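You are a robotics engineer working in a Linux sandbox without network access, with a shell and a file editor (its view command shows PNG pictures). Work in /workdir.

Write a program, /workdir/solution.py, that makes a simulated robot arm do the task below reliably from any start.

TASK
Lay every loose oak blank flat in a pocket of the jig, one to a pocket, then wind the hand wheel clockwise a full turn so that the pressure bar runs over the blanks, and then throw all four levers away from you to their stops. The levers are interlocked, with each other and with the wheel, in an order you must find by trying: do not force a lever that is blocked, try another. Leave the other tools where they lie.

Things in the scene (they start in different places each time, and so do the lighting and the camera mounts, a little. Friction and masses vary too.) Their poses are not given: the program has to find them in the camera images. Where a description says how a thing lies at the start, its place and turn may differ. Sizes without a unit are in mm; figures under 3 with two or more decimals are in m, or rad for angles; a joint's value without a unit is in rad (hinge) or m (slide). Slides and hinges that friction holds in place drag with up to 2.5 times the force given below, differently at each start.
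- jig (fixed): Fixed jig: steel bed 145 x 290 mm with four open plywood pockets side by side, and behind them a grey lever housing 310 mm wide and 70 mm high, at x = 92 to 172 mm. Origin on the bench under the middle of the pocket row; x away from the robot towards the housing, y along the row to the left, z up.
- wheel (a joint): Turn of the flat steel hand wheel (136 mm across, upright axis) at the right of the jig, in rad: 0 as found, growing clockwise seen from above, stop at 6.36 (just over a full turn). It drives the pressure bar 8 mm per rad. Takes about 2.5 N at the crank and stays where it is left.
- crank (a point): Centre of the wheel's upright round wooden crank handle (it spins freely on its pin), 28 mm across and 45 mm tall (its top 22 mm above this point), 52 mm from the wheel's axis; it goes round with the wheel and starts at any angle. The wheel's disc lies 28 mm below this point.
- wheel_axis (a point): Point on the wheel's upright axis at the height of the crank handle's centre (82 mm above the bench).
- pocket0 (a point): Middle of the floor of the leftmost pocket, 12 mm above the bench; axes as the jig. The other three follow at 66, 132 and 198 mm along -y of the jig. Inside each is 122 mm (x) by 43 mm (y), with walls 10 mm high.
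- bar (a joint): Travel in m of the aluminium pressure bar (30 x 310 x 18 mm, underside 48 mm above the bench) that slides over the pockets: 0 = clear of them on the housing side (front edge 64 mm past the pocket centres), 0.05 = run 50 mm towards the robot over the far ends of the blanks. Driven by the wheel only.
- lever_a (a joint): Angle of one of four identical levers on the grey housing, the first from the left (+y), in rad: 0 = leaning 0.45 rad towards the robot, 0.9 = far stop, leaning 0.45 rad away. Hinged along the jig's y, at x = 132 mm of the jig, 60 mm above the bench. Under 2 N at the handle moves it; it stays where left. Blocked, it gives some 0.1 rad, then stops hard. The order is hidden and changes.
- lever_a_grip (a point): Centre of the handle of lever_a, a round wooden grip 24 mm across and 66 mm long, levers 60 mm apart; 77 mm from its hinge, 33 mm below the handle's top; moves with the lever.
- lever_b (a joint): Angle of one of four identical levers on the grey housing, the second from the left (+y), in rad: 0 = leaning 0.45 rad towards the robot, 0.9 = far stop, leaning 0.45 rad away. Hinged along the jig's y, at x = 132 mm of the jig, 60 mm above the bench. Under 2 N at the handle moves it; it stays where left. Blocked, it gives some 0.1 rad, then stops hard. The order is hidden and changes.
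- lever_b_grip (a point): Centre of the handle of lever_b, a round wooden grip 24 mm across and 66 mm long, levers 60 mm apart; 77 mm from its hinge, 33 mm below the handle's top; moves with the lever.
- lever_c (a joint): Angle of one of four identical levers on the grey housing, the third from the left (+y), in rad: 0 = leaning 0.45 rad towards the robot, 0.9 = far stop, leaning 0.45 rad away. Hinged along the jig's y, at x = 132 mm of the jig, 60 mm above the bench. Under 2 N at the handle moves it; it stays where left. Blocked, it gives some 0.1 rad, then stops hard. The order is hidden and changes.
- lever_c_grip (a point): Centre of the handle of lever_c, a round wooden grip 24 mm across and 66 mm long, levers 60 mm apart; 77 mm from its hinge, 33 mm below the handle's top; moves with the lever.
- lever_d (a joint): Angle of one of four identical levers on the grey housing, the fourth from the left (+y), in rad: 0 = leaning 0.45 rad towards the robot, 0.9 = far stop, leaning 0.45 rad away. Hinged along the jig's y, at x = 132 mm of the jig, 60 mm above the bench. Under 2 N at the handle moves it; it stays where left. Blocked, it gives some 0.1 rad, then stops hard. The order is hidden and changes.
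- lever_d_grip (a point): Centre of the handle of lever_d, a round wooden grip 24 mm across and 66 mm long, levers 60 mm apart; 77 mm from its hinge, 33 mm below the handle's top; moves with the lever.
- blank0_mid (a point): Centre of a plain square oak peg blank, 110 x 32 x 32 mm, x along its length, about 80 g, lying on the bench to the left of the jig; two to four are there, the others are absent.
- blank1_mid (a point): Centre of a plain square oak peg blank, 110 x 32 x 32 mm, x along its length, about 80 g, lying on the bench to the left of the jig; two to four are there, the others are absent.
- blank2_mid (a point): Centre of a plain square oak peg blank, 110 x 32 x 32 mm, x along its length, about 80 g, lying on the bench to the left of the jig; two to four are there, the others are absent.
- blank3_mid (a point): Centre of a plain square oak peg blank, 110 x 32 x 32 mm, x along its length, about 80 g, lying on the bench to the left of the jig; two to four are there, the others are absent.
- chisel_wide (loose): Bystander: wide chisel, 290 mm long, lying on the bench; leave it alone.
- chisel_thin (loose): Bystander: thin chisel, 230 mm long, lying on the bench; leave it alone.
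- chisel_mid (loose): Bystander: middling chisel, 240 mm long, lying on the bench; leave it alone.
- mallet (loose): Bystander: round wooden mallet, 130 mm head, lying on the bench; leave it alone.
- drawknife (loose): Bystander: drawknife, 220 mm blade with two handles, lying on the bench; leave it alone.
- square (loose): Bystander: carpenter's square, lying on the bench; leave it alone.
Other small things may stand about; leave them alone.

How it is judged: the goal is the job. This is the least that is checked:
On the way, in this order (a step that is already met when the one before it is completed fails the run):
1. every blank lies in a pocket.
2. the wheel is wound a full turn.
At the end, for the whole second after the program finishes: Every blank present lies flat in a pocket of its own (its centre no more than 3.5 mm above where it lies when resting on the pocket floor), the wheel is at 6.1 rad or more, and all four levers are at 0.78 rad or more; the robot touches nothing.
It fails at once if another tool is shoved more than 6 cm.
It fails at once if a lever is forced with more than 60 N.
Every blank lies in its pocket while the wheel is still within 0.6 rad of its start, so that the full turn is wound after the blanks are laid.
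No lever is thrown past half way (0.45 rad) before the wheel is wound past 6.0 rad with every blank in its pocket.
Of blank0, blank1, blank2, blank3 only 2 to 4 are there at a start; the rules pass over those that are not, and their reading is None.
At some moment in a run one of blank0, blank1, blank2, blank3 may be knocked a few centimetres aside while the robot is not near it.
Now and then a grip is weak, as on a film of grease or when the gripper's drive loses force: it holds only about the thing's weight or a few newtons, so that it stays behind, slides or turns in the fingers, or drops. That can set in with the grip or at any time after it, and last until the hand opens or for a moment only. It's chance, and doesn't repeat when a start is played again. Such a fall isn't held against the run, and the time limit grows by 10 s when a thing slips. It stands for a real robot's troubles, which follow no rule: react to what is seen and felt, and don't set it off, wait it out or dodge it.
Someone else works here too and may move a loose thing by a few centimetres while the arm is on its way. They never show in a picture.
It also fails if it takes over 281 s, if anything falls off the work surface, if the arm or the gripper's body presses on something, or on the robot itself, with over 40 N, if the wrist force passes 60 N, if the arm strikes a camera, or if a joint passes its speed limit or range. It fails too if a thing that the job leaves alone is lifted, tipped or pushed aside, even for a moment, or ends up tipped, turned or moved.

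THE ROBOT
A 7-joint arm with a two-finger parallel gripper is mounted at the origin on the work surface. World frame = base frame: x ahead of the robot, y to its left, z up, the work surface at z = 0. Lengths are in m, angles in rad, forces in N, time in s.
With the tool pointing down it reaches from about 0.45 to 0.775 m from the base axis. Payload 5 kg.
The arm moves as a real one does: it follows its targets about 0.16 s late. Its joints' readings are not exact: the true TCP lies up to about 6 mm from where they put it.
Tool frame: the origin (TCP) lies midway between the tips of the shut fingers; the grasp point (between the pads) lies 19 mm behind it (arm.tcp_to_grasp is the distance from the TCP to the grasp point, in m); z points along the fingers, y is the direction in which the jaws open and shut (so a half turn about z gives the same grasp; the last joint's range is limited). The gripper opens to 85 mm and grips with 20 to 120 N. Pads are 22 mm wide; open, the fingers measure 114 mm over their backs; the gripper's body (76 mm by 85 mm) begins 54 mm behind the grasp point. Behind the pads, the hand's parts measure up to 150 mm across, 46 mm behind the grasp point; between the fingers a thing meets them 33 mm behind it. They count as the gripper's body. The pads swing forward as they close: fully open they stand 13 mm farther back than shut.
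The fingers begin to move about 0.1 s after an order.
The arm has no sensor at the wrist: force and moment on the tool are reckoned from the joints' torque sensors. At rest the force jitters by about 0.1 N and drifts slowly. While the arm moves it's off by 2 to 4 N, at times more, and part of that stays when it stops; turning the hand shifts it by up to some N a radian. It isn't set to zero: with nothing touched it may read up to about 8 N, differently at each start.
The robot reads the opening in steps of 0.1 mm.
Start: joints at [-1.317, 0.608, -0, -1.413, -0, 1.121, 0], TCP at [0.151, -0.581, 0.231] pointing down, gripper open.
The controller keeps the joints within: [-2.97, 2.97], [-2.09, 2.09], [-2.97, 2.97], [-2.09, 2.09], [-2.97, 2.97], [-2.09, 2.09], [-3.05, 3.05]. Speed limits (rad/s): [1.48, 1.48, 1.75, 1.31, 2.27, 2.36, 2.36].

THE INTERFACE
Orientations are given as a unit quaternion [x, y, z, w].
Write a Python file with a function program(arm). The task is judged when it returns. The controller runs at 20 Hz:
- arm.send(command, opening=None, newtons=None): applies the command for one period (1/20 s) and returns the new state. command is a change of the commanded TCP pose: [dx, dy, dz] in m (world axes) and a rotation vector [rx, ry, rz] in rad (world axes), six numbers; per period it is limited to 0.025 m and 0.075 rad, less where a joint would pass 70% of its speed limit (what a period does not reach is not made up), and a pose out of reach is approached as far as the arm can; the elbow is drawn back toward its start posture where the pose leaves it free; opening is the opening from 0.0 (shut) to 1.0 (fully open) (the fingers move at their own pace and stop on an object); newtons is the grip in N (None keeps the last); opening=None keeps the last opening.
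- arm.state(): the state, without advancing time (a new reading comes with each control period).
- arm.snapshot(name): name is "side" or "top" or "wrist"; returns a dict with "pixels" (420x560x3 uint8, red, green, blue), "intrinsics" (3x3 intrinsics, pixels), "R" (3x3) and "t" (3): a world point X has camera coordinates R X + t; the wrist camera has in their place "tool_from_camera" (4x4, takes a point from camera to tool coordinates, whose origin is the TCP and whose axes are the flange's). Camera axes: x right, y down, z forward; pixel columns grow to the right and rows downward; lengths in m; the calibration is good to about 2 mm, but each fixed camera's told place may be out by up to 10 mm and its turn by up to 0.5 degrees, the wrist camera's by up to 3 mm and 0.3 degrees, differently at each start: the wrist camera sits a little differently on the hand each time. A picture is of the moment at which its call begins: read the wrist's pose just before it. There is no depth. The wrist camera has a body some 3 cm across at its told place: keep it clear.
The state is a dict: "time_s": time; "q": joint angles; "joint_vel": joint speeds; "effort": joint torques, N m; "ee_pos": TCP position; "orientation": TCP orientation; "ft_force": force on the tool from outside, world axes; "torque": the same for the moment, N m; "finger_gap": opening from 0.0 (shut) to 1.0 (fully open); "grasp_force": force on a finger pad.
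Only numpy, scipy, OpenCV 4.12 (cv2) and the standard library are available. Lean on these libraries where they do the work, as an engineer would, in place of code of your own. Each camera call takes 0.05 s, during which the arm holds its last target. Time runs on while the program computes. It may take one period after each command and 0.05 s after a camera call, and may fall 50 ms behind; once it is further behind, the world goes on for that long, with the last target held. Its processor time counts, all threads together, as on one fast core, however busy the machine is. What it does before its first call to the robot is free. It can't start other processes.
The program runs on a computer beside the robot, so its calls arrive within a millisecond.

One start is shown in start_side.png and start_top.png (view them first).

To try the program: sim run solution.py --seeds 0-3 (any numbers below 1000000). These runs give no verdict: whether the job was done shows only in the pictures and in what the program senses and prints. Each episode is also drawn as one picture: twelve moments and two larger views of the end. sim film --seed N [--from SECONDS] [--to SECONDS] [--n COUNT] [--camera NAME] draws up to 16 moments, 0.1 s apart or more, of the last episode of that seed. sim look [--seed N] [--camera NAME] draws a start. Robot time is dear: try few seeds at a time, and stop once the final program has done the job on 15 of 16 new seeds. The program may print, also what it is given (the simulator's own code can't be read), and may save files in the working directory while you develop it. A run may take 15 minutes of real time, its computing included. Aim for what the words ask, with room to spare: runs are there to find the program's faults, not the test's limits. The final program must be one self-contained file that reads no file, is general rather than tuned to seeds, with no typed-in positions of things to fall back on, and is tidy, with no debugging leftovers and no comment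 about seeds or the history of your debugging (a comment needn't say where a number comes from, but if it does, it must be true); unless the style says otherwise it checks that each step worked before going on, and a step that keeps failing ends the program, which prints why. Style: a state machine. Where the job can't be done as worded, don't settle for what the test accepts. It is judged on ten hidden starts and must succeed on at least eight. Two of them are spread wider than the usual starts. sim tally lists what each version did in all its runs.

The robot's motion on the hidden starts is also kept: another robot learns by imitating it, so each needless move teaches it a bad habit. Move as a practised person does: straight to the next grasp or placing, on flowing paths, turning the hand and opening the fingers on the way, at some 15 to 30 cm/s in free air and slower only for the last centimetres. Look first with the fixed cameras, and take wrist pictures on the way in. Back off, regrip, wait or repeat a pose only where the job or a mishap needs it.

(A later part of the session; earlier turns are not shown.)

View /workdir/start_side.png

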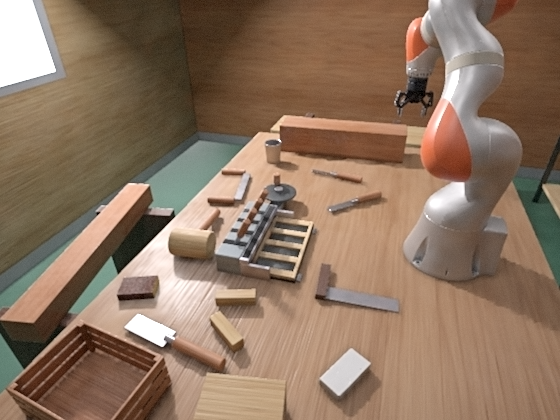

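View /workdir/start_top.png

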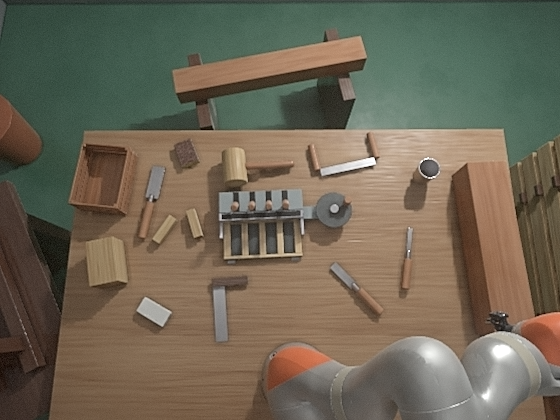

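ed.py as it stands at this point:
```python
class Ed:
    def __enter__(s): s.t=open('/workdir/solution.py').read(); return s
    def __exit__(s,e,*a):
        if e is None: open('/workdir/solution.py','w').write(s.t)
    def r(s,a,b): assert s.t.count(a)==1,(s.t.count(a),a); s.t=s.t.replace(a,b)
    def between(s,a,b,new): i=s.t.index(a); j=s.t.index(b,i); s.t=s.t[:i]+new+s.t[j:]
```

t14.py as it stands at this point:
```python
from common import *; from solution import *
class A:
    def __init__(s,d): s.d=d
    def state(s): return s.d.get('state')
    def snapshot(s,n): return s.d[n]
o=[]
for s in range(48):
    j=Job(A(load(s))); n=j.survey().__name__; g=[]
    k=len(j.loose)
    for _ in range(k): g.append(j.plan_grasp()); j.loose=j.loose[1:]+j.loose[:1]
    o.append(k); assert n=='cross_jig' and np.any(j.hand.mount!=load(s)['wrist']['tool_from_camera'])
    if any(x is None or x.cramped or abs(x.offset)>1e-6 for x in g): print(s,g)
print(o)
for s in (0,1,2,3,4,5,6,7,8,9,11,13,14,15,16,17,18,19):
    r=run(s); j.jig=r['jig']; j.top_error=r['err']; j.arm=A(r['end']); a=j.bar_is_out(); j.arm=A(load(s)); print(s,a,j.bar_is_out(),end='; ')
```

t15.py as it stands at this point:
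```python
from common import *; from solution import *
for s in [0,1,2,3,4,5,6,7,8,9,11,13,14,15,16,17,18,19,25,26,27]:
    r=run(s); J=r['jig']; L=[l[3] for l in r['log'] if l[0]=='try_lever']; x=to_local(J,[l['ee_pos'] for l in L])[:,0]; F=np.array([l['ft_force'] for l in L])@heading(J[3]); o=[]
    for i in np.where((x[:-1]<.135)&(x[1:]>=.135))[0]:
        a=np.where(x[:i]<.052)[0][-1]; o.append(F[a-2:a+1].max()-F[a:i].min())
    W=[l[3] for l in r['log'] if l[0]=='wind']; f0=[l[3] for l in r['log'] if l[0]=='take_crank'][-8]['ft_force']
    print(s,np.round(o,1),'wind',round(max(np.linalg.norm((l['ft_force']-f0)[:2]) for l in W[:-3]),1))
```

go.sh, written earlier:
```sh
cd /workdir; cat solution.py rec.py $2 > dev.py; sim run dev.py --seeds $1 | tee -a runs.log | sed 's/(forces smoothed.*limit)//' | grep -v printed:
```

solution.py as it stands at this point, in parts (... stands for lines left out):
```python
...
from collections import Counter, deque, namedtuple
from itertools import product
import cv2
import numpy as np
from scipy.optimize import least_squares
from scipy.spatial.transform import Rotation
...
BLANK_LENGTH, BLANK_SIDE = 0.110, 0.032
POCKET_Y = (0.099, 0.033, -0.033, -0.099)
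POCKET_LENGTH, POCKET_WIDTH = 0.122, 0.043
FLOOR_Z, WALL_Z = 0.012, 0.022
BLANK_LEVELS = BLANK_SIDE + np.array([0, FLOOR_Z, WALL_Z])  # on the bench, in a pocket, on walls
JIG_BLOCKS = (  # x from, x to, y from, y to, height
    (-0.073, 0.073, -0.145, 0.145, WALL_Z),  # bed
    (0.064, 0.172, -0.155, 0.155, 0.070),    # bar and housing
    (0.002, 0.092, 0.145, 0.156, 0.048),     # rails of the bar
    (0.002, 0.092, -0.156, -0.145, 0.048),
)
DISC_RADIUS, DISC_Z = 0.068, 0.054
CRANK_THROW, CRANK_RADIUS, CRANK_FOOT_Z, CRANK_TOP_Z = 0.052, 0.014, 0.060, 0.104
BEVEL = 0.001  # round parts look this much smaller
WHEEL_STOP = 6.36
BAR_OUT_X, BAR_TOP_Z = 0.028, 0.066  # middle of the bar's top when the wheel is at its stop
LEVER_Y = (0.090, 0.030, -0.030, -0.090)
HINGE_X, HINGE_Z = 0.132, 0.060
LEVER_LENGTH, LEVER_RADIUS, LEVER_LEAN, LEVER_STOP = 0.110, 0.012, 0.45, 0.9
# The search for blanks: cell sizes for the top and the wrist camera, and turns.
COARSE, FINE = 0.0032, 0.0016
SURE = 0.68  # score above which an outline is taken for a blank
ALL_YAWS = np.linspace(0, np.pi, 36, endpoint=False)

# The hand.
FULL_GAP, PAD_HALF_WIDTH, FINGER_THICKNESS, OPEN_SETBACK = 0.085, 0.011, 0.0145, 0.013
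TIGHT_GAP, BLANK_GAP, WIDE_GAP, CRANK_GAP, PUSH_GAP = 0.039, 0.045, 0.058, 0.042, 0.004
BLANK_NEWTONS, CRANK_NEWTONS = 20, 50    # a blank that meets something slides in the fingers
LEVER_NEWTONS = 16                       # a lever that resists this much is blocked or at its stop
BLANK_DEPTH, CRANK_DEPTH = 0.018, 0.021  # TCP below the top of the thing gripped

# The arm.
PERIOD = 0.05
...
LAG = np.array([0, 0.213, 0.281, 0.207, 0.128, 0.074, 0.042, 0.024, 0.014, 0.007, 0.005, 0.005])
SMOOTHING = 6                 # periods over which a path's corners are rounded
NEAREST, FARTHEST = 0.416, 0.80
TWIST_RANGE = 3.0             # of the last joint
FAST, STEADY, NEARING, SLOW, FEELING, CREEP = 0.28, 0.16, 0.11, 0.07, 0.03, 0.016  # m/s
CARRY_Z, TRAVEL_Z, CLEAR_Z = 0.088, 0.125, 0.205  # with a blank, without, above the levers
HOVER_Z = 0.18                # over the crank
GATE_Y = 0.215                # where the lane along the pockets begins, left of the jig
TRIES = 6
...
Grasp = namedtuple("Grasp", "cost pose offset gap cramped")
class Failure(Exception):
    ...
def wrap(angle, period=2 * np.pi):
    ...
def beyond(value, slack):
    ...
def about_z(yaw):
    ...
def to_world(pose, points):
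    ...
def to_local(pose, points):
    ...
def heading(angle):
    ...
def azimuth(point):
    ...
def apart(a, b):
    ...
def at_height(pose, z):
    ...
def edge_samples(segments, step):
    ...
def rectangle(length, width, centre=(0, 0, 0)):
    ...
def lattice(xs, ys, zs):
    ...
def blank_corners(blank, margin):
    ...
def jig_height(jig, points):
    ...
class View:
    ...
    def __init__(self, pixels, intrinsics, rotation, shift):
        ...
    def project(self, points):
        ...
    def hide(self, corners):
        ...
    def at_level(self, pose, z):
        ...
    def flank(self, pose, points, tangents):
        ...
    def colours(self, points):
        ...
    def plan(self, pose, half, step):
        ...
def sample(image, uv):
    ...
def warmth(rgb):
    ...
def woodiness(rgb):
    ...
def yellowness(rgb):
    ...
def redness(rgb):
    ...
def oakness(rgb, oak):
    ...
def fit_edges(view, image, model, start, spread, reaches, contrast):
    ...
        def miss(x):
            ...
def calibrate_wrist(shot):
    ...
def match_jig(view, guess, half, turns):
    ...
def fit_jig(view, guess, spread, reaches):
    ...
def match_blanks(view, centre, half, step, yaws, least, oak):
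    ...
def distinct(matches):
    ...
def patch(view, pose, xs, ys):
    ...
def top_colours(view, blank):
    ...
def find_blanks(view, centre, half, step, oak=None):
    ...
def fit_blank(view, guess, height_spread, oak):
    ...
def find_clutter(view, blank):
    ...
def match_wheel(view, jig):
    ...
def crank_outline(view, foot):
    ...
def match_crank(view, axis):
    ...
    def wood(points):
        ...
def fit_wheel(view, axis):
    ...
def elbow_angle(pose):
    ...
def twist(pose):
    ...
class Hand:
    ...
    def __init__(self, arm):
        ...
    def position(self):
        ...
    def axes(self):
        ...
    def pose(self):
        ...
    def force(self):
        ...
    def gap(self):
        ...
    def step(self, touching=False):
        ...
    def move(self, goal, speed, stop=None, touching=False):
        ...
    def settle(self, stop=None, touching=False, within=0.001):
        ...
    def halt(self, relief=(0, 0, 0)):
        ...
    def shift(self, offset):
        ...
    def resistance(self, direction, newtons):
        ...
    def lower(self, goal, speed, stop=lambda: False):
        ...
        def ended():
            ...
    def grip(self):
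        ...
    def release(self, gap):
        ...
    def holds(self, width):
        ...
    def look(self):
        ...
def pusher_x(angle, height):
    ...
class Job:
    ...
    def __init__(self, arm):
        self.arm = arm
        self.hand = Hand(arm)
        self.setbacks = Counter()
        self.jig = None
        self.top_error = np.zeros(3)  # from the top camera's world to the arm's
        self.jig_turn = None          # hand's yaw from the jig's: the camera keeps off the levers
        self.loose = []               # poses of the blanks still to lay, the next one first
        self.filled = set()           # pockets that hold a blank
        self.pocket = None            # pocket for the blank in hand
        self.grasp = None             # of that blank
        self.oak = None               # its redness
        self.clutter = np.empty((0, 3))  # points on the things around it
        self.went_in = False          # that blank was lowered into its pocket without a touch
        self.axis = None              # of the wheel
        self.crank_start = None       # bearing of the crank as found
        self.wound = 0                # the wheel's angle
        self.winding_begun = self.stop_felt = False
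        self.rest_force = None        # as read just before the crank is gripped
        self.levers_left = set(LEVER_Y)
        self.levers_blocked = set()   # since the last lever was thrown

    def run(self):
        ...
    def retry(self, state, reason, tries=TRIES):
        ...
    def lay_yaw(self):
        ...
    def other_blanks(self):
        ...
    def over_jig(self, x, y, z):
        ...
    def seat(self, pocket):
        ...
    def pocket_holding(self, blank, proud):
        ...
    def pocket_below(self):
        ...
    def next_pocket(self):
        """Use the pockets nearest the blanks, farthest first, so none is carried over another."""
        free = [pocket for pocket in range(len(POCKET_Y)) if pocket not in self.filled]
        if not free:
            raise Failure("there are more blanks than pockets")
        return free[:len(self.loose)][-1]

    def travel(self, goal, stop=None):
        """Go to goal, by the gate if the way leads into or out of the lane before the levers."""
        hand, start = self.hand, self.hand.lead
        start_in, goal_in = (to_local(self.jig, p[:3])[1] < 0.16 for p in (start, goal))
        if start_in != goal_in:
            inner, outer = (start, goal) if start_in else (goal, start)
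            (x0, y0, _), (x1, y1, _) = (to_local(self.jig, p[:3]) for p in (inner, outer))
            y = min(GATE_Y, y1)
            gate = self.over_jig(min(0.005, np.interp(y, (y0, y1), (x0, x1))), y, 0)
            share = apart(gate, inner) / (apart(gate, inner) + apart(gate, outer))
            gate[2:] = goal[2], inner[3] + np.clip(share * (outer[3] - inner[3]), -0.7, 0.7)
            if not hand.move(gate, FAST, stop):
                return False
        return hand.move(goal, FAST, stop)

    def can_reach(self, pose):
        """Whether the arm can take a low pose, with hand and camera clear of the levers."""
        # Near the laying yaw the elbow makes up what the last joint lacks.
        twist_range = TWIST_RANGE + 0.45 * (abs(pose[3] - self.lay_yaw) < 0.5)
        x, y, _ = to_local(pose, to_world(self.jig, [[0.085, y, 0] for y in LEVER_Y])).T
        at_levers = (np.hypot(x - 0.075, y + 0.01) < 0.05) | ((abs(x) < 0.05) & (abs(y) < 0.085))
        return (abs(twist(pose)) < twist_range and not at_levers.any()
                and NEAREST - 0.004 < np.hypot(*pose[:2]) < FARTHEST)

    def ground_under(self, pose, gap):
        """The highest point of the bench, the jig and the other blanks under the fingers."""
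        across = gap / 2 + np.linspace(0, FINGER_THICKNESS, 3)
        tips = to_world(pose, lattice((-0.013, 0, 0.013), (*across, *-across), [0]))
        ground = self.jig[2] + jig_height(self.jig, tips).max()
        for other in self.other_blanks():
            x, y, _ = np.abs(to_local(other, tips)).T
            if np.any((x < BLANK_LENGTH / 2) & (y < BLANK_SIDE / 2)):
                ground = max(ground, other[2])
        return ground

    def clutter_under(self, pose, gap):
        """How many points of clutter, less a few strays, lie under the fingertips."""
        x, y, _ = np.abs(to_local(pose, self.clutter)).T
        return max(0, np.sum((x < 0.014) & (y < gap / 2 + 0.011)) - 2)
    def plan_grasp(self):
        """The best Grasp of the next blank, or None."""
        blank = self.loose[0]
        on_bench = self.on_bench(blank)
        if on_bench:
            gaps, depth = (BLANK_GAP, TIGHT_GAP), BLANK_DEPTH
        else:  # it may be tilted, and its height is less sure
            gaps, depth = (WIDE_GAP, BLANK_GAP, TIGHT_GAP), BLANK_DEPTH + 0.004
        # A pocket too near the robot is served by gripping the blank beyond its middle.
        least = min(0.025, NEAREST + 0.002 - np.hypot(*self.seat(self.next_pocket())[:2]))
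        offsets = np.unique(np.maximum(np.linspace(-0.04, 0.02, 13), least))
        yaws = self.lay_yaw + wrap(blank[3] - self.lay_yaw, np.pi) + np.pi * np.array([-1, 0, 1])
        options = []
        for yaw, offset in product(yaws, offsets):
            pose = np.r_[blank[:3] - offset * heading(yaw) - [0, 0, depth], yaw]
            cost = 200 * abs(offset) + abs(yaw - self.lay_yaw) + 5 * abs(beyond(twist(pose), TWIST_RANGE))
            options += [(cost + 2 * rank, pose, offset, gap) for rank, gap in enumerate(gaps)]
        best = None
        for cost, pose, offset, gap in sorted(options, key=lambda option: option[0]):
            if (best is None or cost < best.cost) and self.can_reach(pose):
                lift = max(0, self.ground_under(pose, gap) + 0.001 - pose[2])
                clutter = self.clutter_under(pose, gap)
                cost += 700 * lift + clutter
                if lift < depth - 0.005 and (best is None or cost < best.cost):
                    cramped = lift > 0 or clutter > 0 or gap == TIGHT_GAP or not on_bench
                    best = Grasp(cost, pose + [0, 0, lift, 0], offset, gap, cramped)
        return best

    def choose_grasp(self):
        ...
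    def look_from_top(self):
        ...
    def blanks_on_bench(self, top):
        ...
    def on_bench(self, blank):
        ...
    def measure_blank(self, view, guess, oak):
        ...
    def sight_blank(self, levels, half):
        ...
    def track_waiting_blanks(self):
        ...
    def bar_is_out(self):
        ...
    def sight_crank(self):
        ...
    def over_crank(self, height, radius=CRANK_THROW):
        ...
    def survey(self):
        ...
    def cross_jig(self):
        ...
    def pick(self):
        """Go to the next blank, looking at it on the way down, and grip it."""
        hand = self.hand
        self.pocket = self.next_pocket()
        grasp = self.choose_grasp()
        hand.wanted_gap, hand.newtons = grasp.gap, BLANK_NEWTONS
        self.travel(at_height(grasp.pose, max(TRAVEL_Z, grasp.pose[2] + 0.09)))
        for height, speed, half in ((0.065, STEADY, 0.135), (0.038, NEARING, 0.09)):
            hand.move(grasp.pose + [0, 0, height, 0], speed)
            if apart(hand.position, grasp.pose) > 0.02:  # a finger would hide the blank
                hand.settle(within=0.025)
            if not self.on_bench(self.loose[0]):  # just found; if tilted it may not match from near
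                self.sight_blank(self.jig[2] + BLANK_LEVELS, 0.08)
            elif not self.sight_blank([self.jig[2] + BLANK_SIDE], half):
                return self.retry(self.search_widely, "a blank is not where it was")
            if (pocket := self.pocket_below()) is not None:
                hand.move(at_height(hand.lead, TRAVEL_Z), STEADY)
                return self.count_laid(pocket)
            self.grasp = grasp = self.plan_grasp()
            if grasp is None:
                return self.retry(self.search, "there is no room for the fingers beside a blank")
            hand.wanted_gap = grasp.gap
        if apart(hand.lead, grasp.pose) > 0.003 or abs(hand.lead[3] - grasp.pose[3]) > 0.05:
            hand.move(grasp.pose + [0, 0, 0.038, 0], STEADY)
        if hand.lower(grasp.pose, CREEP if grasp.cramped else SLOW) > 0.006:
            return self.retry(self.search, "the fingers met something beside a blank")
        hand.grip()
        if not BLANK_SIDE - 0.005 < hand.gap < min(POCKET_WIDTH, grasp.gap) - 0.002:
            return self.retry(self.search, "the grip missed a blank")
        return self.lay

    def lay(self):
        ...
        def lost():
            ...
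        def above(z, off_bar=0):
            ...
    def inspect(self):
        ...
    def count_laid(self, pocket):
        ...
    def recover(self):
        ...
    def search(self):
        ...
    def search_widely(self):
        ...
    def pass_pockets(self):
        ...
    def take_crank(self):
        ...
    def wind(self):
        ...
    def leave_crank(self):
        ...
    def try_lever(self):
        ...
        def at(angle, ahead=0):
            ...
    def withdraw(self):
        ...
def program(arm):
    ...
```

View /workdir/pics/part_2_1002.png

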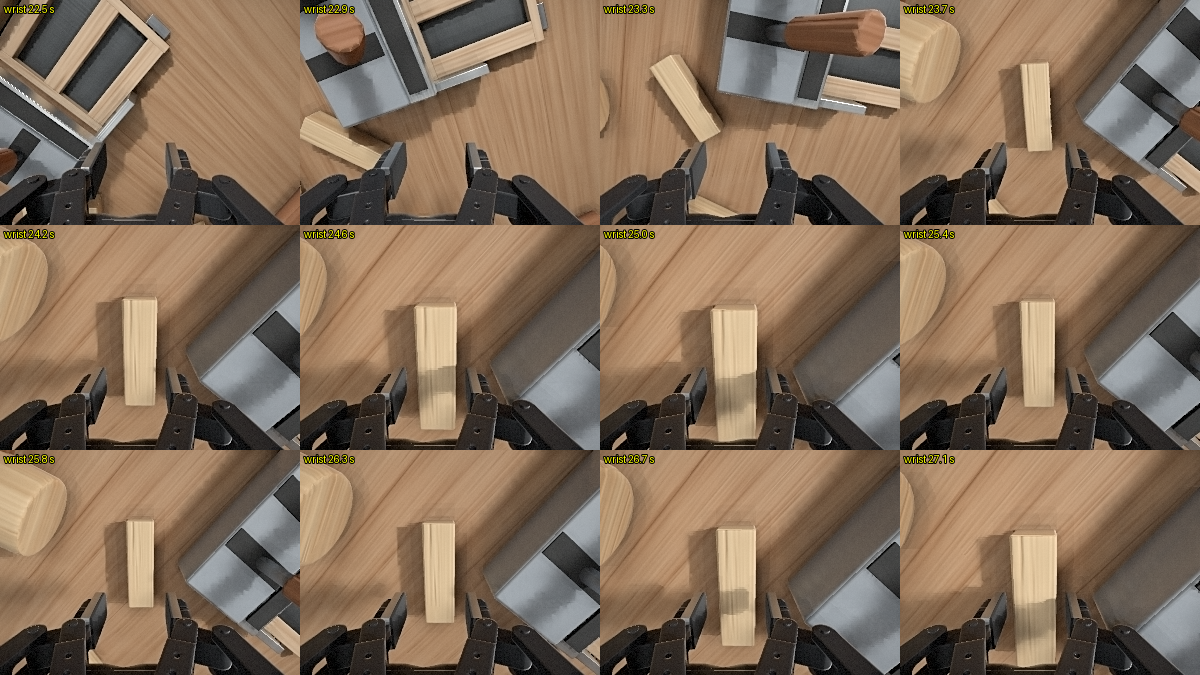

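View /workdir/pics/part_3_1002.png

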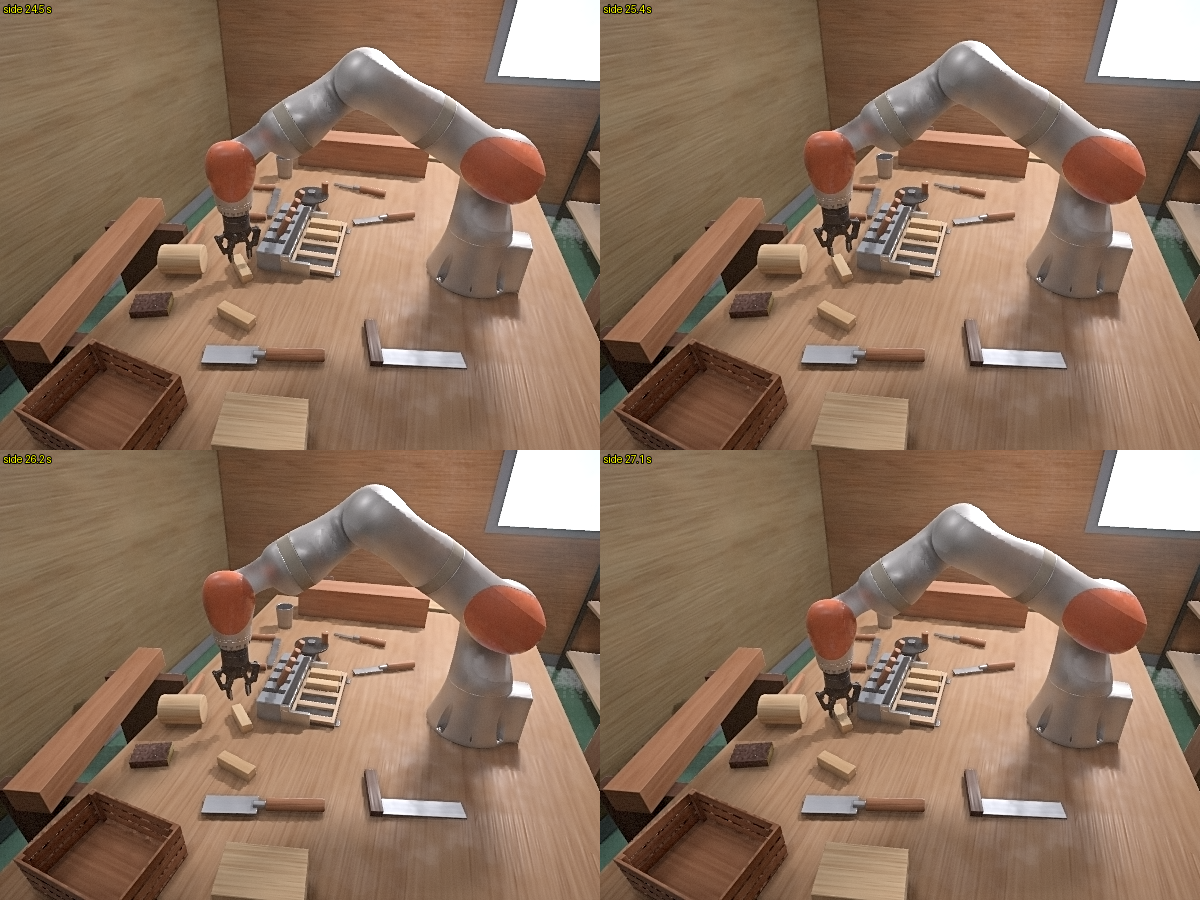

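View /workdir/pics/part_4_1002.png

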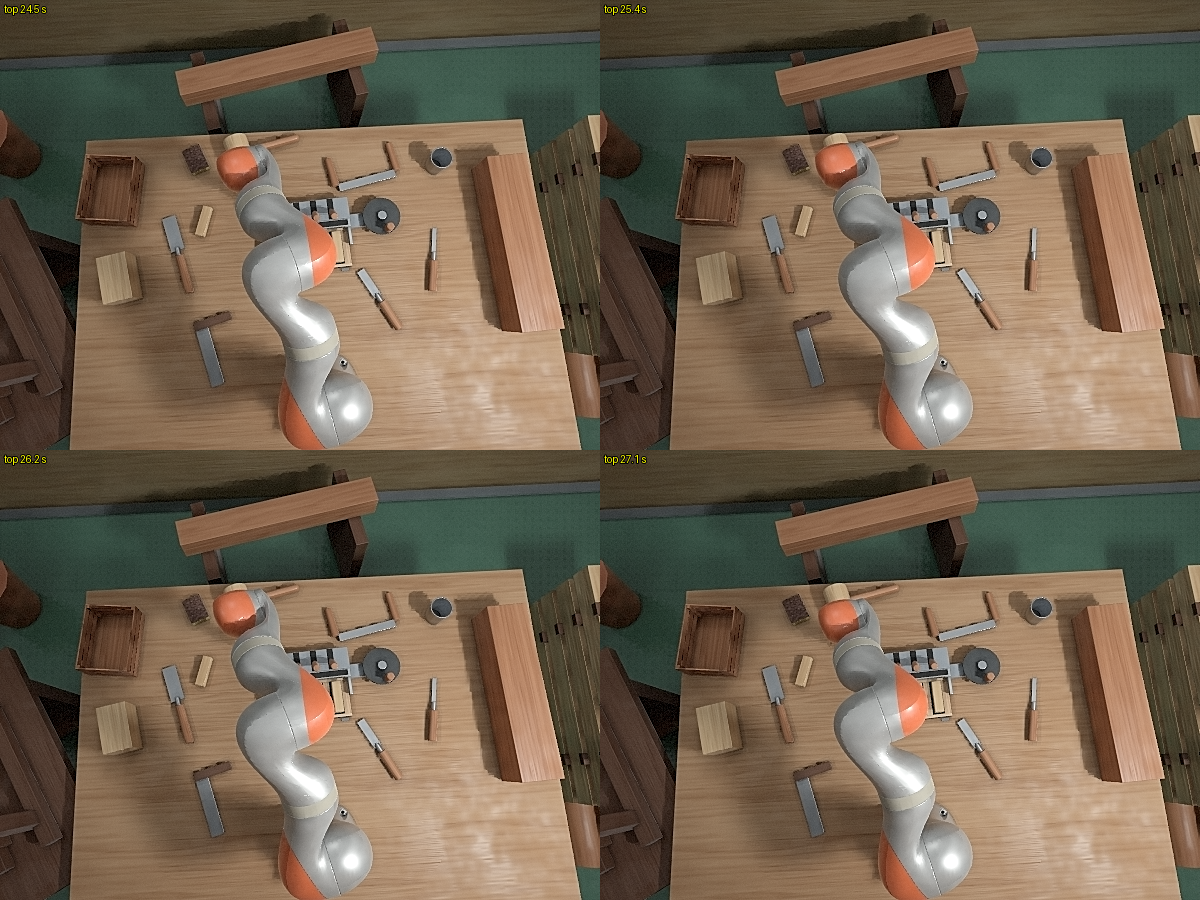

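```bash
cd /workdir && cp solution.py sol_v15.py && cat > e40.py <<'EOF'
from ed import Ed
with Ed() as e:
    e.r("""TIGHT_GAP, BLANK_GAP, WIDE_GAP, CRANK_GAP, PUSH_GAP =""",
"""KNUCKLE_HALF_WIDTH = 0.024                      # a finger's linkage, with a margin
KNUCKLE_OUT = (0.020, 0.031, 0.039, 0.052)      # its underside: distance out from the pad
KNUCKLE_HEIGHT = (0.039, 0.046, 0.053, 0.090)   # and height above the TCP
TIGHT_GAP, BLANK_GAP, WIDE_GAP, CRANK_GAP, PUSH_GAP =""")
    e.between("    def ground_under(self, pose, gap):","        for other in self.other_blanks():\n            x, y, _ = np.abs(to_local(other, tips))",
'''    def ground_under(self, pose, gap):
        """The TCP's height when the fingers come down on the bench, the jig or another blank."""
        across = gap / 2 + np.linspace(0, FINGER_THICKNESS, 3)
        tips = to_world(pose, lattice((-0.013, 0, 0.013), (*across, *-across), [0]))
        knuckles = lattice(np.linspace(-1, 1, 13) * KNUCKLE_HALF_WIDTH,
                           np.linspace(-1, 1, 51) * (gap / 2 + KNUCKLE_OUT[-1]), [0])
        heights = np.interp(np.abs(knuckles[:, 1]) - gap / 2, KNUCKLE_OUT, KNUCKLE_HEIGHT)
        ground = self.jig[2] + max(jig_height(self.jig, tips).max(),
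                                   (jig_height(self.jig, to_world(pose, knuckles)) - heights).max())
''')
    e.r("""                cost += 700 * lift + clutter
""","""                bump = min((apart(pose, place) for place in self.bumps), default=np.inf)
                cost += 700 * lift + clutter + 10 * (bump < 0.018)
""")
    e.r("cramped = lift > 0 or clutter > 0 or gap","cramped = lift > 0 or clutter > 0 or bump < 0.06 or gap")
    e.r("""        self.went_in = False  ""","""        self.bumps = []               # places where the fingers met something on the way down
        self.went_in = False  """)
    e.r("""SLOW) > 0.006:
""","""SLOW) > 0.006:
            self.bumps.append(hand.position)
""")
EOF
python3 e40.py; grep -n -A18 "def ground_under" solution.py; python3 t14.py; cat common.py
```

```text
757:    def ground_under(self, pose, gap):
758-        """The TCP's height when the fingers come down on the bench, the jig or another blank."""
759-        across = gap / 2 + np.linspace(0, FINGER_THICKNESS, 3)
760-        tips = to_world(pose, lattice((-0.013, 0, 0.013), (*across, *-across), [0]))
761-        knuckles = lattice(np.linspace(-1, 1, 13) * KNUCKLE_HALF_WIDTH,
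762-                           np.linspace(-1, 1, 51) * (gap / 2 + KNUCKLE_OUT[-1]), [0])
763-        heights = np.interp(np.abs(knuckles[:, 1]) - gap / 2, KNUCKLE_OUT, KNUCKLE_HEIGHT)
764-        ground = self.jig[2] + max(jig_height(self.jig, tips).max(),
765-                                   (jig_height(self.jig, to_world(pose, knuckles)) - heights).max())
766-        for other in self.other_blanks():
767-            x, y, _ = np.abs(to_local(other, tips)).T
768-            if np.any((x < BLANK_LENGTH / 2) & (y < BLANK_SIDE / 2)):
769-                ground = max(ground, other[2])
770-        return ground
771-
772-    def clutter_under(self, pose, gap):
773-        """How many points of clutter, less a few strays, lie under the fingertips."""
774-        x, y, _ = np.abs(to_local(pose, self.clutter)).T
775-        return max(0, np.sum((x < 0.014) & (y < gap / 2 + 0.011)) - 2)
4 [Grasp(cost=np.float64(2.797273095289821), pose=array([ 0.5364,  0.1516,  0.0149, -3.1416]), offset=np.float64(0.0), gap=0.045, cramped=np.True_), Grasp(cost=np.float64(2.9905974828873916), pose=array([ 0.3883,  0.3233,  0.014 , -0.0873]), offset=np.float64(0.0), gap=0.045, cramped=False), Grasp(cost=np.float64(1.5943340812919278), pose=array([ 0.6036,  0.2998,  0.014 , -1.4835]), offset=np.float64(0.0), gap=0.045, cramped=False), Grasp(cost=np.float64(1.856133469091077), pose=array([ 0.5003,  0.3346,  0.014 , -1.2217]), offset=np.float64(0.0), gap=0.045, cramped=False)]
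24 [Grasp(cost=np.float64(7.9483289121263185), pose=array([ 0.5477,  0.1544,  0.014 , -0.1745]), offset=np.float64(0.015), gap=0.039, cramped=True), Grasp(cost=np.float64(2.337463673928303), pose=array([ 0.4069,  0.2437,  0.014 , -0.7854]), offset=np.float64(0.0), gap=0.045, cramped=False), Grasp(cost=np.float64(1.726598435730288), pose=array([ 0.5163,  0.3662,  0.014 , -1.3963]), offset=np.float64(0.0), gap=0.045, cramped=False)]
[3, 3, 4, 2, 4, 4, 3, 2, 3, 4, 2, 4, 3, 3, 2, 2, 3, 2, 3, 4, 2, 2, 2, 3, 3, 2, 2, 4, 3, 2, 3, 4, 3, 2, 3, 3, 2, 2, 4, 3, 4, 4, 4, 2, 2, 2, 4, 3]
0 True False; 1 True False; 2 True False; 3 True False; 4 True False; 5 True False; 6 True False; 7 True False; 8 True False; 9 True False; 11 True False; 13 True False; 14 True False; 15 True False; 16 True False; 17 True False; 18 True False; 19 True False; import pickle,re,numpy as np,cv2
np.set_printoptions(precision=4,suppress=True,linewidth=150)
KEY={int(a):b for a,b in re.findall(r'seed (\d+):.*?KEY (\d+)',open('/workdir/grab.log').read(),re.S)}
def load(s): return pickle.load(open(f'/workdir/data/start_{KEY[s]}.pkl','rb'))
def ortho(c,z,x0=.3,x1=.95,y0=-.45,y1=.65,res=.0018):
    xs=np.arange(x1,x0,-res); ys=np.arange(y1,y0,-res)
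    X,Y=np.meshgrid(xs,ys,indexing='ij'); P=np.stack([X,Y,X*0+z],-1)@c['R'].T+c['t']; p=P@c['intrinsics'].T
    p=(p[...,:2]/p[...,2:]).astype(np.float32)
    return cv2.remap(c['pixels'],p[...,0],p[...,1],cv2.INTER_CUBIC)
def sheet(ims,n,path):
    ims=list(ims)
    while len(ims)%n: ims.append(ims[0]*0)
    cv2.imwrite(path,np.vstack([np.hstack(ims[i:i+n]) for i in range(0,len(ims),n)])[...,::-1])
from scipy.spatial.transform import Rotation as Ro
def wcam(st,p):
    T=np.eye(4); T[:3,:3]=Ro.from_quat(st['orientation']).as_matrix(); T[:3,3]=st['ee_pos']
    M=np.linalg.inv(T@p['tool_from_camera']); return dict(pixels=p['pixels'],intrinsics=p['intrinsics'],R=M[:3,:3],t=M[:3,3])
def run(s):
    K={int(a):b for a,b in re.findall(r'seed (\d+): .*?KEY (\d+)',open('/workdir/runs.log').read(),re.S)}
    return pickle.load(open(f'/workdir/data/run_{K[s]}.pkl','rb'))
def mkview(d):
    import solution
    v=solution.View.__new__(solution.View); v.__dict__.update(d); v.rgb=np.float32(v.rgb); v.usable=np.float32(v.usable); return v
```

```bash
cd /workdir && cat > t15.py <<'EOF'
from common import *; from solution import *; import time
class A:
    def __init__(s,d): s.d=d
    def state(s): return s.d.get('state')
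    def snapshot(s,n): return s.d[n]
rng=np.random.default_rng(0); N=Counter(); T=[]; bad=[];lifts=[]
for s in range(48):
    j=Job(A(load(s))); j.survey(); L=list(j.loose)
    for k in range(len(L)):
        for _ in range(40):
            b=L[k]+np.r_[rng.uniform(.025,.045)*heading(rng.uniform(0,7)),rng.normal(0,.15)]
            if jig_height(j.jig,to_world(b,lattice(np.linspace(-.055,.055,23),(-.016,.016),[0]))).any(): N['hit']+=1; continue
            j.loose=[b]+[x+[1,1,0,0] for x in L[k+1:]]; j.filled=set()
            t=time.time(); g=j.plan_grasp(); T.append(time.time()-t)
            r='none' if g is None else 'cramped' if g.cramped else 'ok'; N[min(k,1),r]+=1
            if g is None: bad.append((s,k,*np.round(to_local(j.jig,b[:3])[:2]*1000),round(wrap(b[3]-j.jig[3],np.pi),2),round(np.hypot(*b[:2]),3)))
            else: lifts.append(g.pose[2]-.014)
print(N,max(T)); print(np.array(bad)); print(np.histogram(lifts,[-1,.0005,.003,.006,.009,.014]))
EOF
python3 t15.py; grep -h -o "upsets.*" f1.log runs.log | tail -30
```

```text
Counter({(1, 'ok'): 3621, (0, 'ok'): 1846, 'hit': 43, (0, 'cramped'): 20, (1, 'cramped'): 15, (0, 'none'): 13, (1, 'none'): 2}) 0.013414382934570312
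[[  4.      0.    114.    194.      0.18    0.554]
 [  4.      0.    147.    192.      0.08    0.586]
 [  4.      0.    142.    188.     -0.22    0.581]
 [  4.      0.     86.    188.     -0.2     0.525]
 [  4.      0.    137.    192.     -0.23    0.576]
 [  4.      0.    109.    190.     -0.25    0.548]
 [  4.      0.    132.    184.     -0.05    0.57 ]
 [ 13.      1.    153.    195.     -0.19    0.718]
 [ 24.      0.    104.    192.      0.01    0.558]
 [ 24.      0.    147.    194.     -0.27    0.6  ]
 [ 24.      0.    153.    182.     -0.16    0.604]
 [ 24.      0.     94.    188.     -0.1     0.547]
 [ 24.      0.    158.    192.     -0.4     0.611]
 [ 24.      0.    123.    187.     -0.08    0.575]
 [ 37.      1.    140.    193.     -0.26    0.707]]
(array([5471,   13,    4,    3,   11]), array([-1.    ,  0.0005,  0.003 ,  0.006 ,  0.009 ,  0.014 ]))
upsets: ['blank0 was moved 34 mm at 3.6 s', 'blank1 knocked at 10.5 s']
upsets: ['blank0 was moved 32 mm at 3.9 s', 'blank3 knocked at 9.7 s']
upsets: ['blank0 was moved 27 mm at 3.9 s', 'blank1 knocked at 34.3 s']
upsets: ['blank1 was moved 19 mm at 3.4 s', 'blank1 knocked at 24.1 s']
upsets: ['blank1 knocked at 51.3 s']
upsets: ['blank1 knocked at 42.2 s']
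upsets: ['blank0 was moved 19 mm at 4.3 s', 'blank3 knocked at 55.8 s']
upsets: ['blank0 was moved 25 mm at 3.5 s', 'blank1 knocked at 36.4 s']
upsets: ['blank3 knocked at 57.9 s']
upsets: ['blank0 knocked at 28.7 s']
upsets: ['blank0 knocked at 33.0 s']
upsets: ['blank0 was moved 16 mm at 4.0 s', 'blank3 knocked at 16.1 s']
upsets: ['blank0 was moved 22 mm at 5.1 s', 'blank3 knocked at 40.5 s']
upsets: ['blank2 knocked at 16.8 s']
upsets: ['blank2 knocked at 24.0 s']
upsets: ['blank1 knocked at 15.7 s']
upsets: ['blank1 was moved 32 mm at 3.8 s']
upsets: ['blank2 knocked at 24.1 s']
upsets: ['blank1 knocked at 15.7 s']
upsets: ['blank1 was moved 32 mm at 3.8 s', 'blank1 knocked at 51.9 s']
upsets: ['blank1 knocked at 15.7 s']
upsets: ['blank0 was moved 20 mm at 4.1 s']
upsets: ['blank3 knocked at 41.4 s']
upsets: ['blank0 was moved 35 mm at 4.0 s', 'blank1 knocked at 9.3 s']
upsets: ['blank1 knocked at 15.7 s']
upsets: ['blank3 knocked at 12.7 s']
upsets: ['blank1 was moved 26 mm at 3.6 s']
upsets: ['blank3 knocked at 12.7 s']
upsets: ['blank2 knocked at 35.3 s']
upsets: ['blank0 was moved 32 mm at 4.0 s']
```

```bash
cd /workdir && cat > e41.py <<'EOF'
from ed import Ed
with Ed() as e:
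    e.r("""# TCP above the blank's underside
""","""# TCP above the blank's underside
        carry_z = CARRY_Z + max(0, hang - BLANK_SIDE + BLANK_DEPTH)
""")
    e.r("self.jig[2] + CARRY_Z), STEADY, lost)","self.jig[2] + carry_z), STEADY, lost)")
    e.r("above(CARRY_Z, 0.003)","above(carry_z, 0.003)")
EOF
python3 e41.py; bash go.sh 1002
```

```text
seed 1002: stopped at 33.16 s: the force at the wrist passed 60 N (33.16 s, 0.05 s of it while the program computed)
  peaks : {'wrist_N': 64.6, 'joint_speed': 0.56}
    27.6 s: a blank slipped from the fingers
seed 1002 drawn, picture: /workdir/pics/film_91_1002.png
1 run
```

```bash
cd /workdir && sim film --seed 1002 --from 25.5 --to 33.1 --n 16 --camera wrist; sim film --seed 1002 --from 26.4 --to 27.9 --n 16 --camera wrist
```

```text
picture: /workdir/pics/part_5_1002.png
picture: /workdir/pics/part_6_1002.png
```

View /workdir/pics/part_5_1002.png

View /workdir/pics/part_6_1002.png

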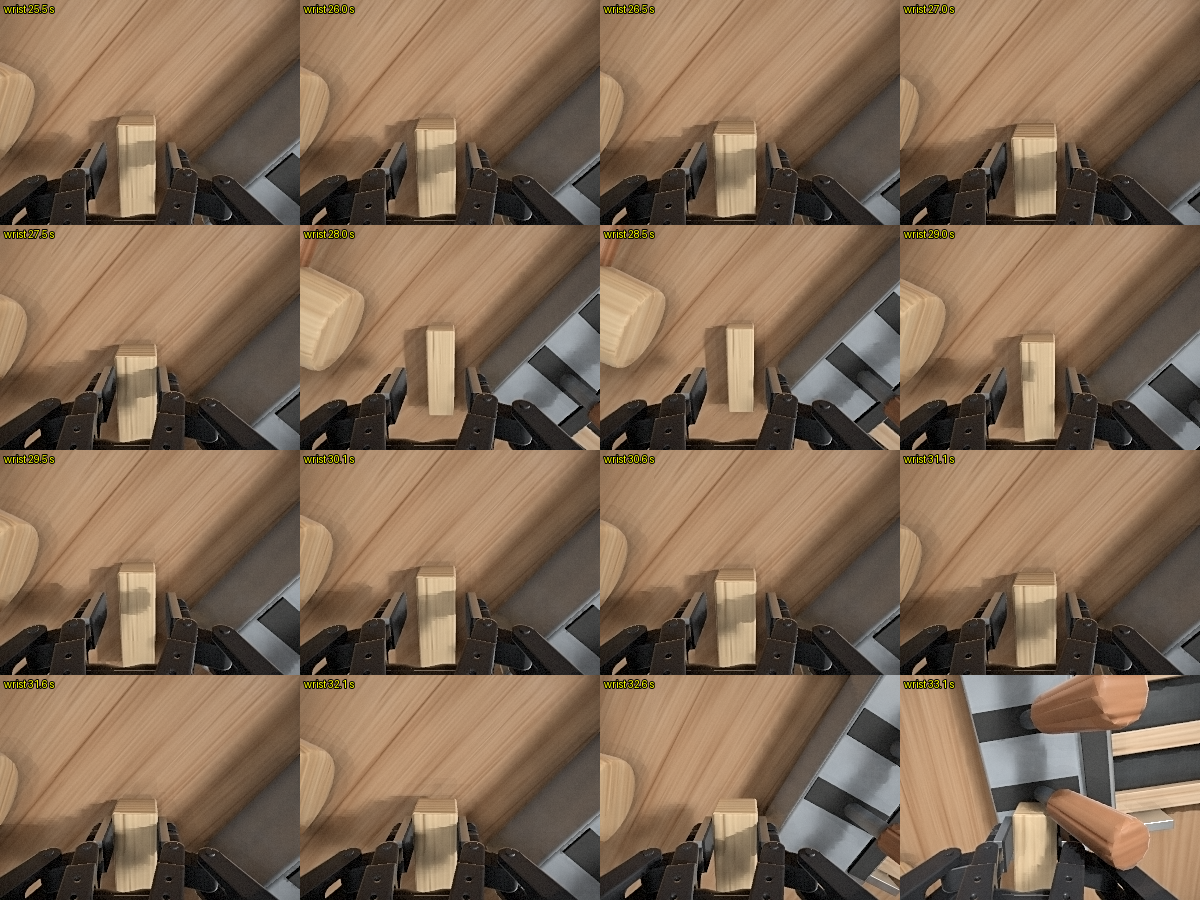

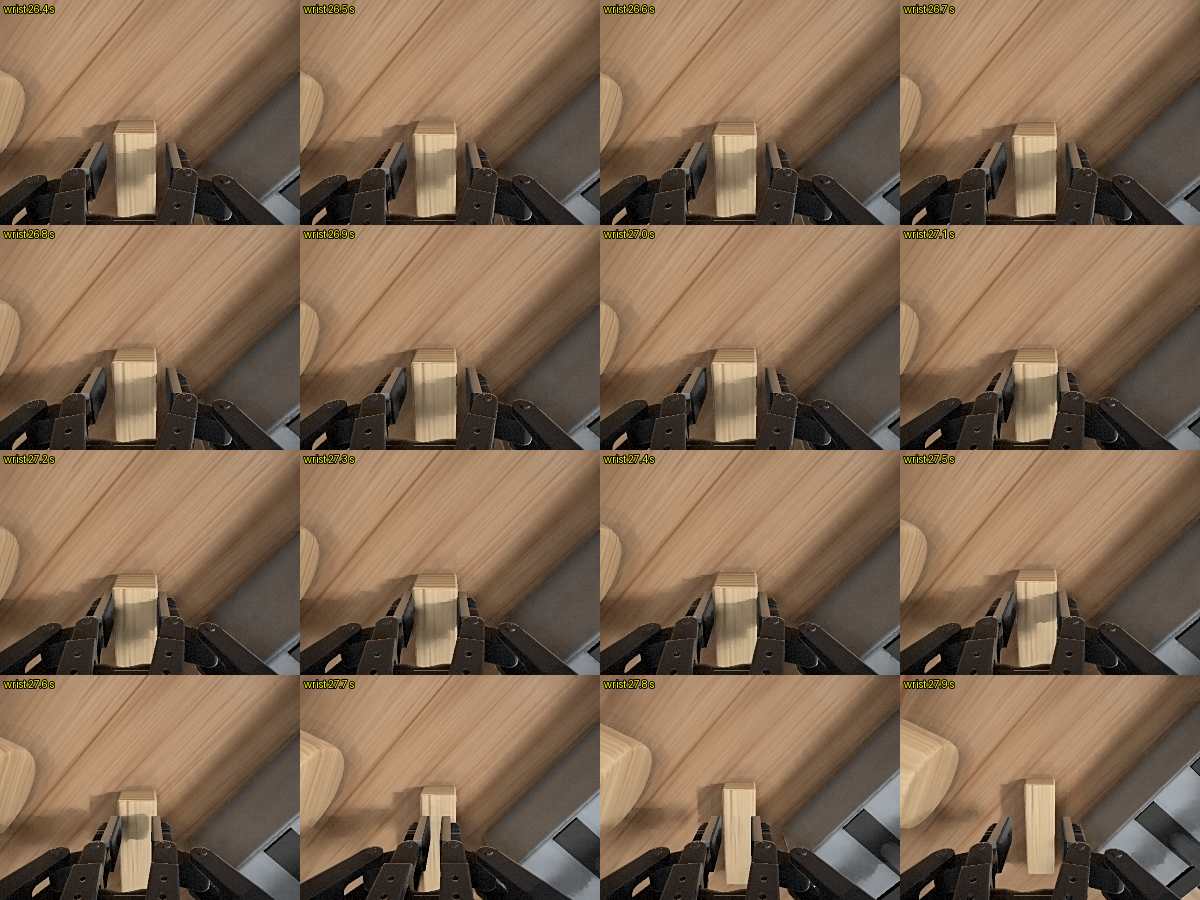

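```bash
cd /workdir && grep -B3 "slipped" runs.log | grep -v "^KEY" | cut -c1-200 | head -24
cat > e42.py <<'EOF'
from ed import Ed
with Ed() as e:
    e.between("    def travel(self, goal, stop=None):","    def can_reach(self, pose):",
'''    def in_lane(self, pose):
        """Whether a pose lies in the lane along the pockets, before the levers."""
        x, y, _ = to_local(self.jig, pose[:3])
        return x < HINGE_X and y < 0.16

    def way_out(self, inner, outer, z):
        """Waypoints at the height z that lead from the lane round the levers to a pose outside it."""
        (x0, y0, _), (x1, y1, _) = (to_local(self.jig, pose[:3]) for pose in (inner, outer))
        y = min(GATE_Y, y1) if x1 < 0.04 else GATE_Y
        gate = self.over_jig(min(0.005, np.interp(y, (y0, max(y, y1)), (x0, x1))), y, 0)
        share = apart(gate, inner) / (apart(gate, inner) + apart(gate, outer))
        gate[2:] = z, inner[3] + np.clip(share * (outer[3] - inner[3]), -0.7, 0.7)
        if x1 < HINGE_X or y1 > GATE_Y:
            return [gate]
        corner = self.over_jig(x1 - 0.02, GATE_Y, 0)
        share = apart(corner, gate) / (apart(corner, gate) + apart(corner, outer))
        corner[2:] = z, gate[3] + share * (outer[3] - gate[3])
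        return [gate, corner]

    def travel(self, goal, stop=None):
        """Go to goal, round the levers if the way leads into or out of the lane."""
        start, waypoints = self.hand.lead, []
        if self.in_lane(start) and not self.in_lane(goal):
            waypoints = self.way_out(start, goal, goal[2])
        elif self.in_lane(goal) and not self.in_lane(start):
            waypoints = self.way_out(goal, start, goal[2])[::-1]
        return all(self.hand.move(pose, FAST, stop) for pose in [*waypoints, goal])

''')
EOF
python3 e42.py; grep -n -B3 -A3 "def can_reach" solution.py
cat > t16.py <<'EOF'
from common import *; from solution import *
class A:
    def __init__(s,d): s.d=d
    def state(s): return s.d.get('state')
    def snapshot(s,n): return s.d[n]
rng=np.random.default_rng(1); out=[]; N=Counter()
for s in (4,13,24,0):
  j=Job(A(load(s))); j.survey(); h=j.hand; cam=h.mount[:3,3]; path=[]
  def step(touching=False):
      h.trail.append(h.lead); path.append(np.mean(h.trail,axis=0))
  h.step=step
  body=np.vstack([lattice((-x,0,x),np.linspace(-y,y,9),[z]) for x,y,z in((.011,.037,.003),(.013,.037,.02),(.02,.037,.04),(.02,.056,.053),(.02,.063,.073),(.038,.043,.073),(.02,.07,.1),(.038,.043,.1),(.038,.043,.13),(.045,.045,.16))]+[cam+lattice(*[(-.015,.015)]*3)])
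  lev=to_world(j.jig,[[HINGE_X-r*np.sin(.45),y,HINGE_Z+r*np.cos(.45)] for y in LEVER_Y for r in np.linspace(.02,.108,10)])
  def clr(pts):
      d=[(np.linalg.norm(to_world(p,pts)[:,None]-lev,axis=2).min()-.012,(to_world(p,pts)[:,2]-np.where(jig_height(j.jig,to_world(p,pts))>0,jig_height(j.jig,to_world(p,pts)),-1)).min()) for p in path]; path.clear(); return np.min(d,0)*1000
  def go(p): h.lead=p; h.trail.extend([p]*6)
  for _ in range(250):
    x,y,a=rng.uniform(-.08,.27),rng.uniform(.15,.28),rng.uniform(-1.57,1.57)
    b=np.r_[to_world(j.jig,[x,y,.032]),j.jig[3]+a]
    if jig_height(j.jig,to_world(b,lattice(np.linspace(-.06,.06,23),(-.021,.021),[0]))).any(): continue
    j.loose=[b]+[b+[1,1,0,0]]*rng.integers(4); g=j.plan_grasp(); N[g is None]+=1
    if g is None: continue
    p=j.next_pocket()
    st=j.over_jig(0,POCKET_Y[min(3,p+1)],TRAVEL_Z)
    first=rng.random()<.5
    if first: st=j.over_jig(.04,.12,CLEAR_Z); st[3]=g.pose[3]
    go(st); j.travel(at_height(g.pose,TRAVEL_Z)); h.move(g.pose+[0,0,.065,0],STEADY); h.move(g.pose,SLOW); [step() for _ in range(6)]; c1=clr(body)
    hang=g.pose[2]; z=CARRY_Z+max(0,hang-.014); held=lattice(g.offset+np.linspace(-.055,.055,12),(-.016,.016),(-hang,.032-hang))
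    h.move(at_height(h.lead,z),STEADY); j.travel(j.over_jig(g.offset-.003,POCKET_Y[p],z)); h.move(j.over_jig(g.offset-.002,POCKET_Y[p],WALL_Z+hang+.018),NEARING);[step() for _ in range(6)]; c2=clr(np.vstack([body,held]))
    out.append((s,first,x*1000,y*1000,a,g.offset*1000,g.pose[3]-j.lay_yaw,*c1,*c2))
o=np.array(out); np.set_printoptions(precision=1); print(N,cam*1000)
for k in range(7,11): print(o[np.argsort(o[:,k])[:8]])
EOF
python3 t16.py
```

```text
seed 2: ran (71.85 s, 0.1 s of it while the program computed)
  peaks (forces smoothed over 0.04 s; joint_speed as a share of its limit): {'wrist_N': 50.56, 'joint_speed': 0.63}; upsets: ['blank0 was moved 19 mm at 4.3 s', 'blank3 knocked at 55.8 s']
  printed:
    6.5 s: a blank slipped from the fingers
--
seed 4: ran (73.35 s, 0.15 s of it while the program computed)
  peaks (forces smoothed over 0.04 s; joint_speed as a share of its limit): {'wrist_N': 31.41, 'joint_speed': 0.7}
  printed:
    15.4 s: a blank slipped from the fingers
    18.8 s: a blank slipped from the fingers
--
  printed:
    41.7 s: a blank is no longer seen in its pocket
    42.5 s: a blank is no longer seen in its pocket
    45.0 s: a blank slipped from the fingers
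--
  peaks (forces smoothed over 0.04 s; joint_speed as a share of its limit): {'wrist_N': 8.22, 'joint_speed': 0.52}; upsets: ['blank2 knocked at 16.8 s']
  printed:
      DROP at [ 22.5 234.7  87.9]
    8.1 s: a blank slipped from the fingers
      DROP at [-19.3 221.1  87.9]
    20.4 s: a blank slipped from the fingers
--
  peaks (forces smoothed over 0.04 s; joint_speed as a share of its limit): {'wrist_N': 8.14, 'joint_speed': 0.61}; upsets: ['blank2 knocked at 24.0 s']
758-            waypoints = self.way_out(goal, start, goal[2])[::-1]
759-        return all(self.hand.move(pose, FAST, stop) for pose in [*waypoints, goal])
760-
761:    def can_reach(self, pose):
762-        """Whether the arm can take a low pose, with hand and camera clear of the levers."""
763-        # Near the laying yaw the elbow makes up what the last joint lacks.
764-        twist_range = TWIST_RANGE + 0.45 * (abs(pose[3] - self.lay_yaw) < 0.5)
Counter({False: 668, True: 20}) [  77.8    9.8 -142.5]
[[  24.     1.   111.3  208.9   -0.4   15.     2.8   -7.6  -81.1   15.2 -133.4]
 [  24.     1.    83.9  258.9   -0.3    0.     2.8   -6.7  -72.4   22.4 -141.7]
 [   0.     1.   -64.3  251.8   -0.7    0.     2.5   -6.6  -80.4   37.2 -125.5]
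 [  24.     1.   190.7  178.3   -0.3  -25.     2.8   -6.4  -72.4   24.3 -141.7]
 [   0.     1.   -13.8  224.2   -0.6    0.     2.5   -6.1  -97.4   30.  -125.5]
 [   0.     1.    46.2  241.5   -0.3    0.     2.9   -5.8  -70.3   28.9 -139.5]
 [   0.     1.   143.1  237.8   -0.7    0.     2.5   -5.7 -100.5   22.4 -139.5]
 [   0.     1.    24.1  208.8   -0.4    0.     2.8   -5.7  -88.2   19.  -139.5]]
[[   4.     0.   191.8  229.7    1.3    0.     1.3   32.4 -216.8   23.  -215.5]
 [   4.     1.   147.7  228.8   -1.5    0.     1.7   34.4 -216.8   22.4 -215.5]
 [   4.     0.    27.9  216.8   -0.8    0.     2.4   30.  -216.8   20.1 -215.5]
 [   4.     1.    87.7  220.3   -0.9    0.     2.2   10.1 -216.8   22.4 -215.5]
 [   4.     0.   114.6  224.6   -1.2    0.     2.    32.4 -216.8   22.4 -215.5]
 [   4.     1.   225.7  167.6    0.9    0.     0.9   36.9 -216.8   20.4 -215.5]
 [   4.     1.   171.9  224.7    0.9    0.     0.9   37.  -216.8   31.6 -215.5]
 [   4.     1.   200.4  233.5    0.9    0.     0.9   36.6 -216.8   19.9 -215.5]]
[[  24.     1.    96.6  208.8   -0.5   20.     2.7   -0.5  -88.6   11.8 -141.7]
 [   0.     0.    73.5  211.6   -0.3   20.     2.8   30.  -102.5   11.8 -139.5]
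 [   0.     0.   150.1  207.2   -0.6   20.     2.6   32.4 -102.5   12.8 -139.5]
 [   4.     1.   129.3  214.8   -0.3   15.     2.9   -5.4  -73.5   12.9 -141.9]
 [   0.     0.    77.4  192.3   -0.1  -40.    -0.1   33.8  -54.5   13.9  -91.5]
 [  13.     1.   248.9  192.8    0.9   15.    -2.3   37.   103.6   14.3 -125.4]
 [   4.     0.   194.   182.7   -1.3   10.     1.8   30.  -105.8   14.5 -141.9]
 [   0.     1.   161.   211.    -0.4   20.     2.7   -4.   -86.5   14.8 -139.5]]
[[   4.     0.   191.8  229.7    1.3    0.     1.3   32.4 -216.8   23.  -215.5]
 [   4.     1.   147.7  228.8   -1.5    0.     1.7   34.4 -216.8   22.4 -215.5]
 [   4.     0.    27.9  216.8   -0.8    0.     2.4   30.  -216.8   20.1 -215.5]
 [   4.     1.    87.7  220.3   -0.9    0.     2.2   10.1 -216.8   22.4 -215.5]
 [   4.     0.   114.6  224.6   -1.2    0.     2.    32.4 -216.8   22.4 -215.5]
 [   4.     1.   171.9  224.7    0.9    0.     0.9   37.  -216.8   31.6 -215.5]
 [   4.     1.   225.7  167.6    0.9    0.     0.9   36.9 -216.8   20.4 -215.5]
 [   4.     1.   200.4  233.5    0.9    0.     0.9   36.6 -216.8   19.9 -215.5]]
```

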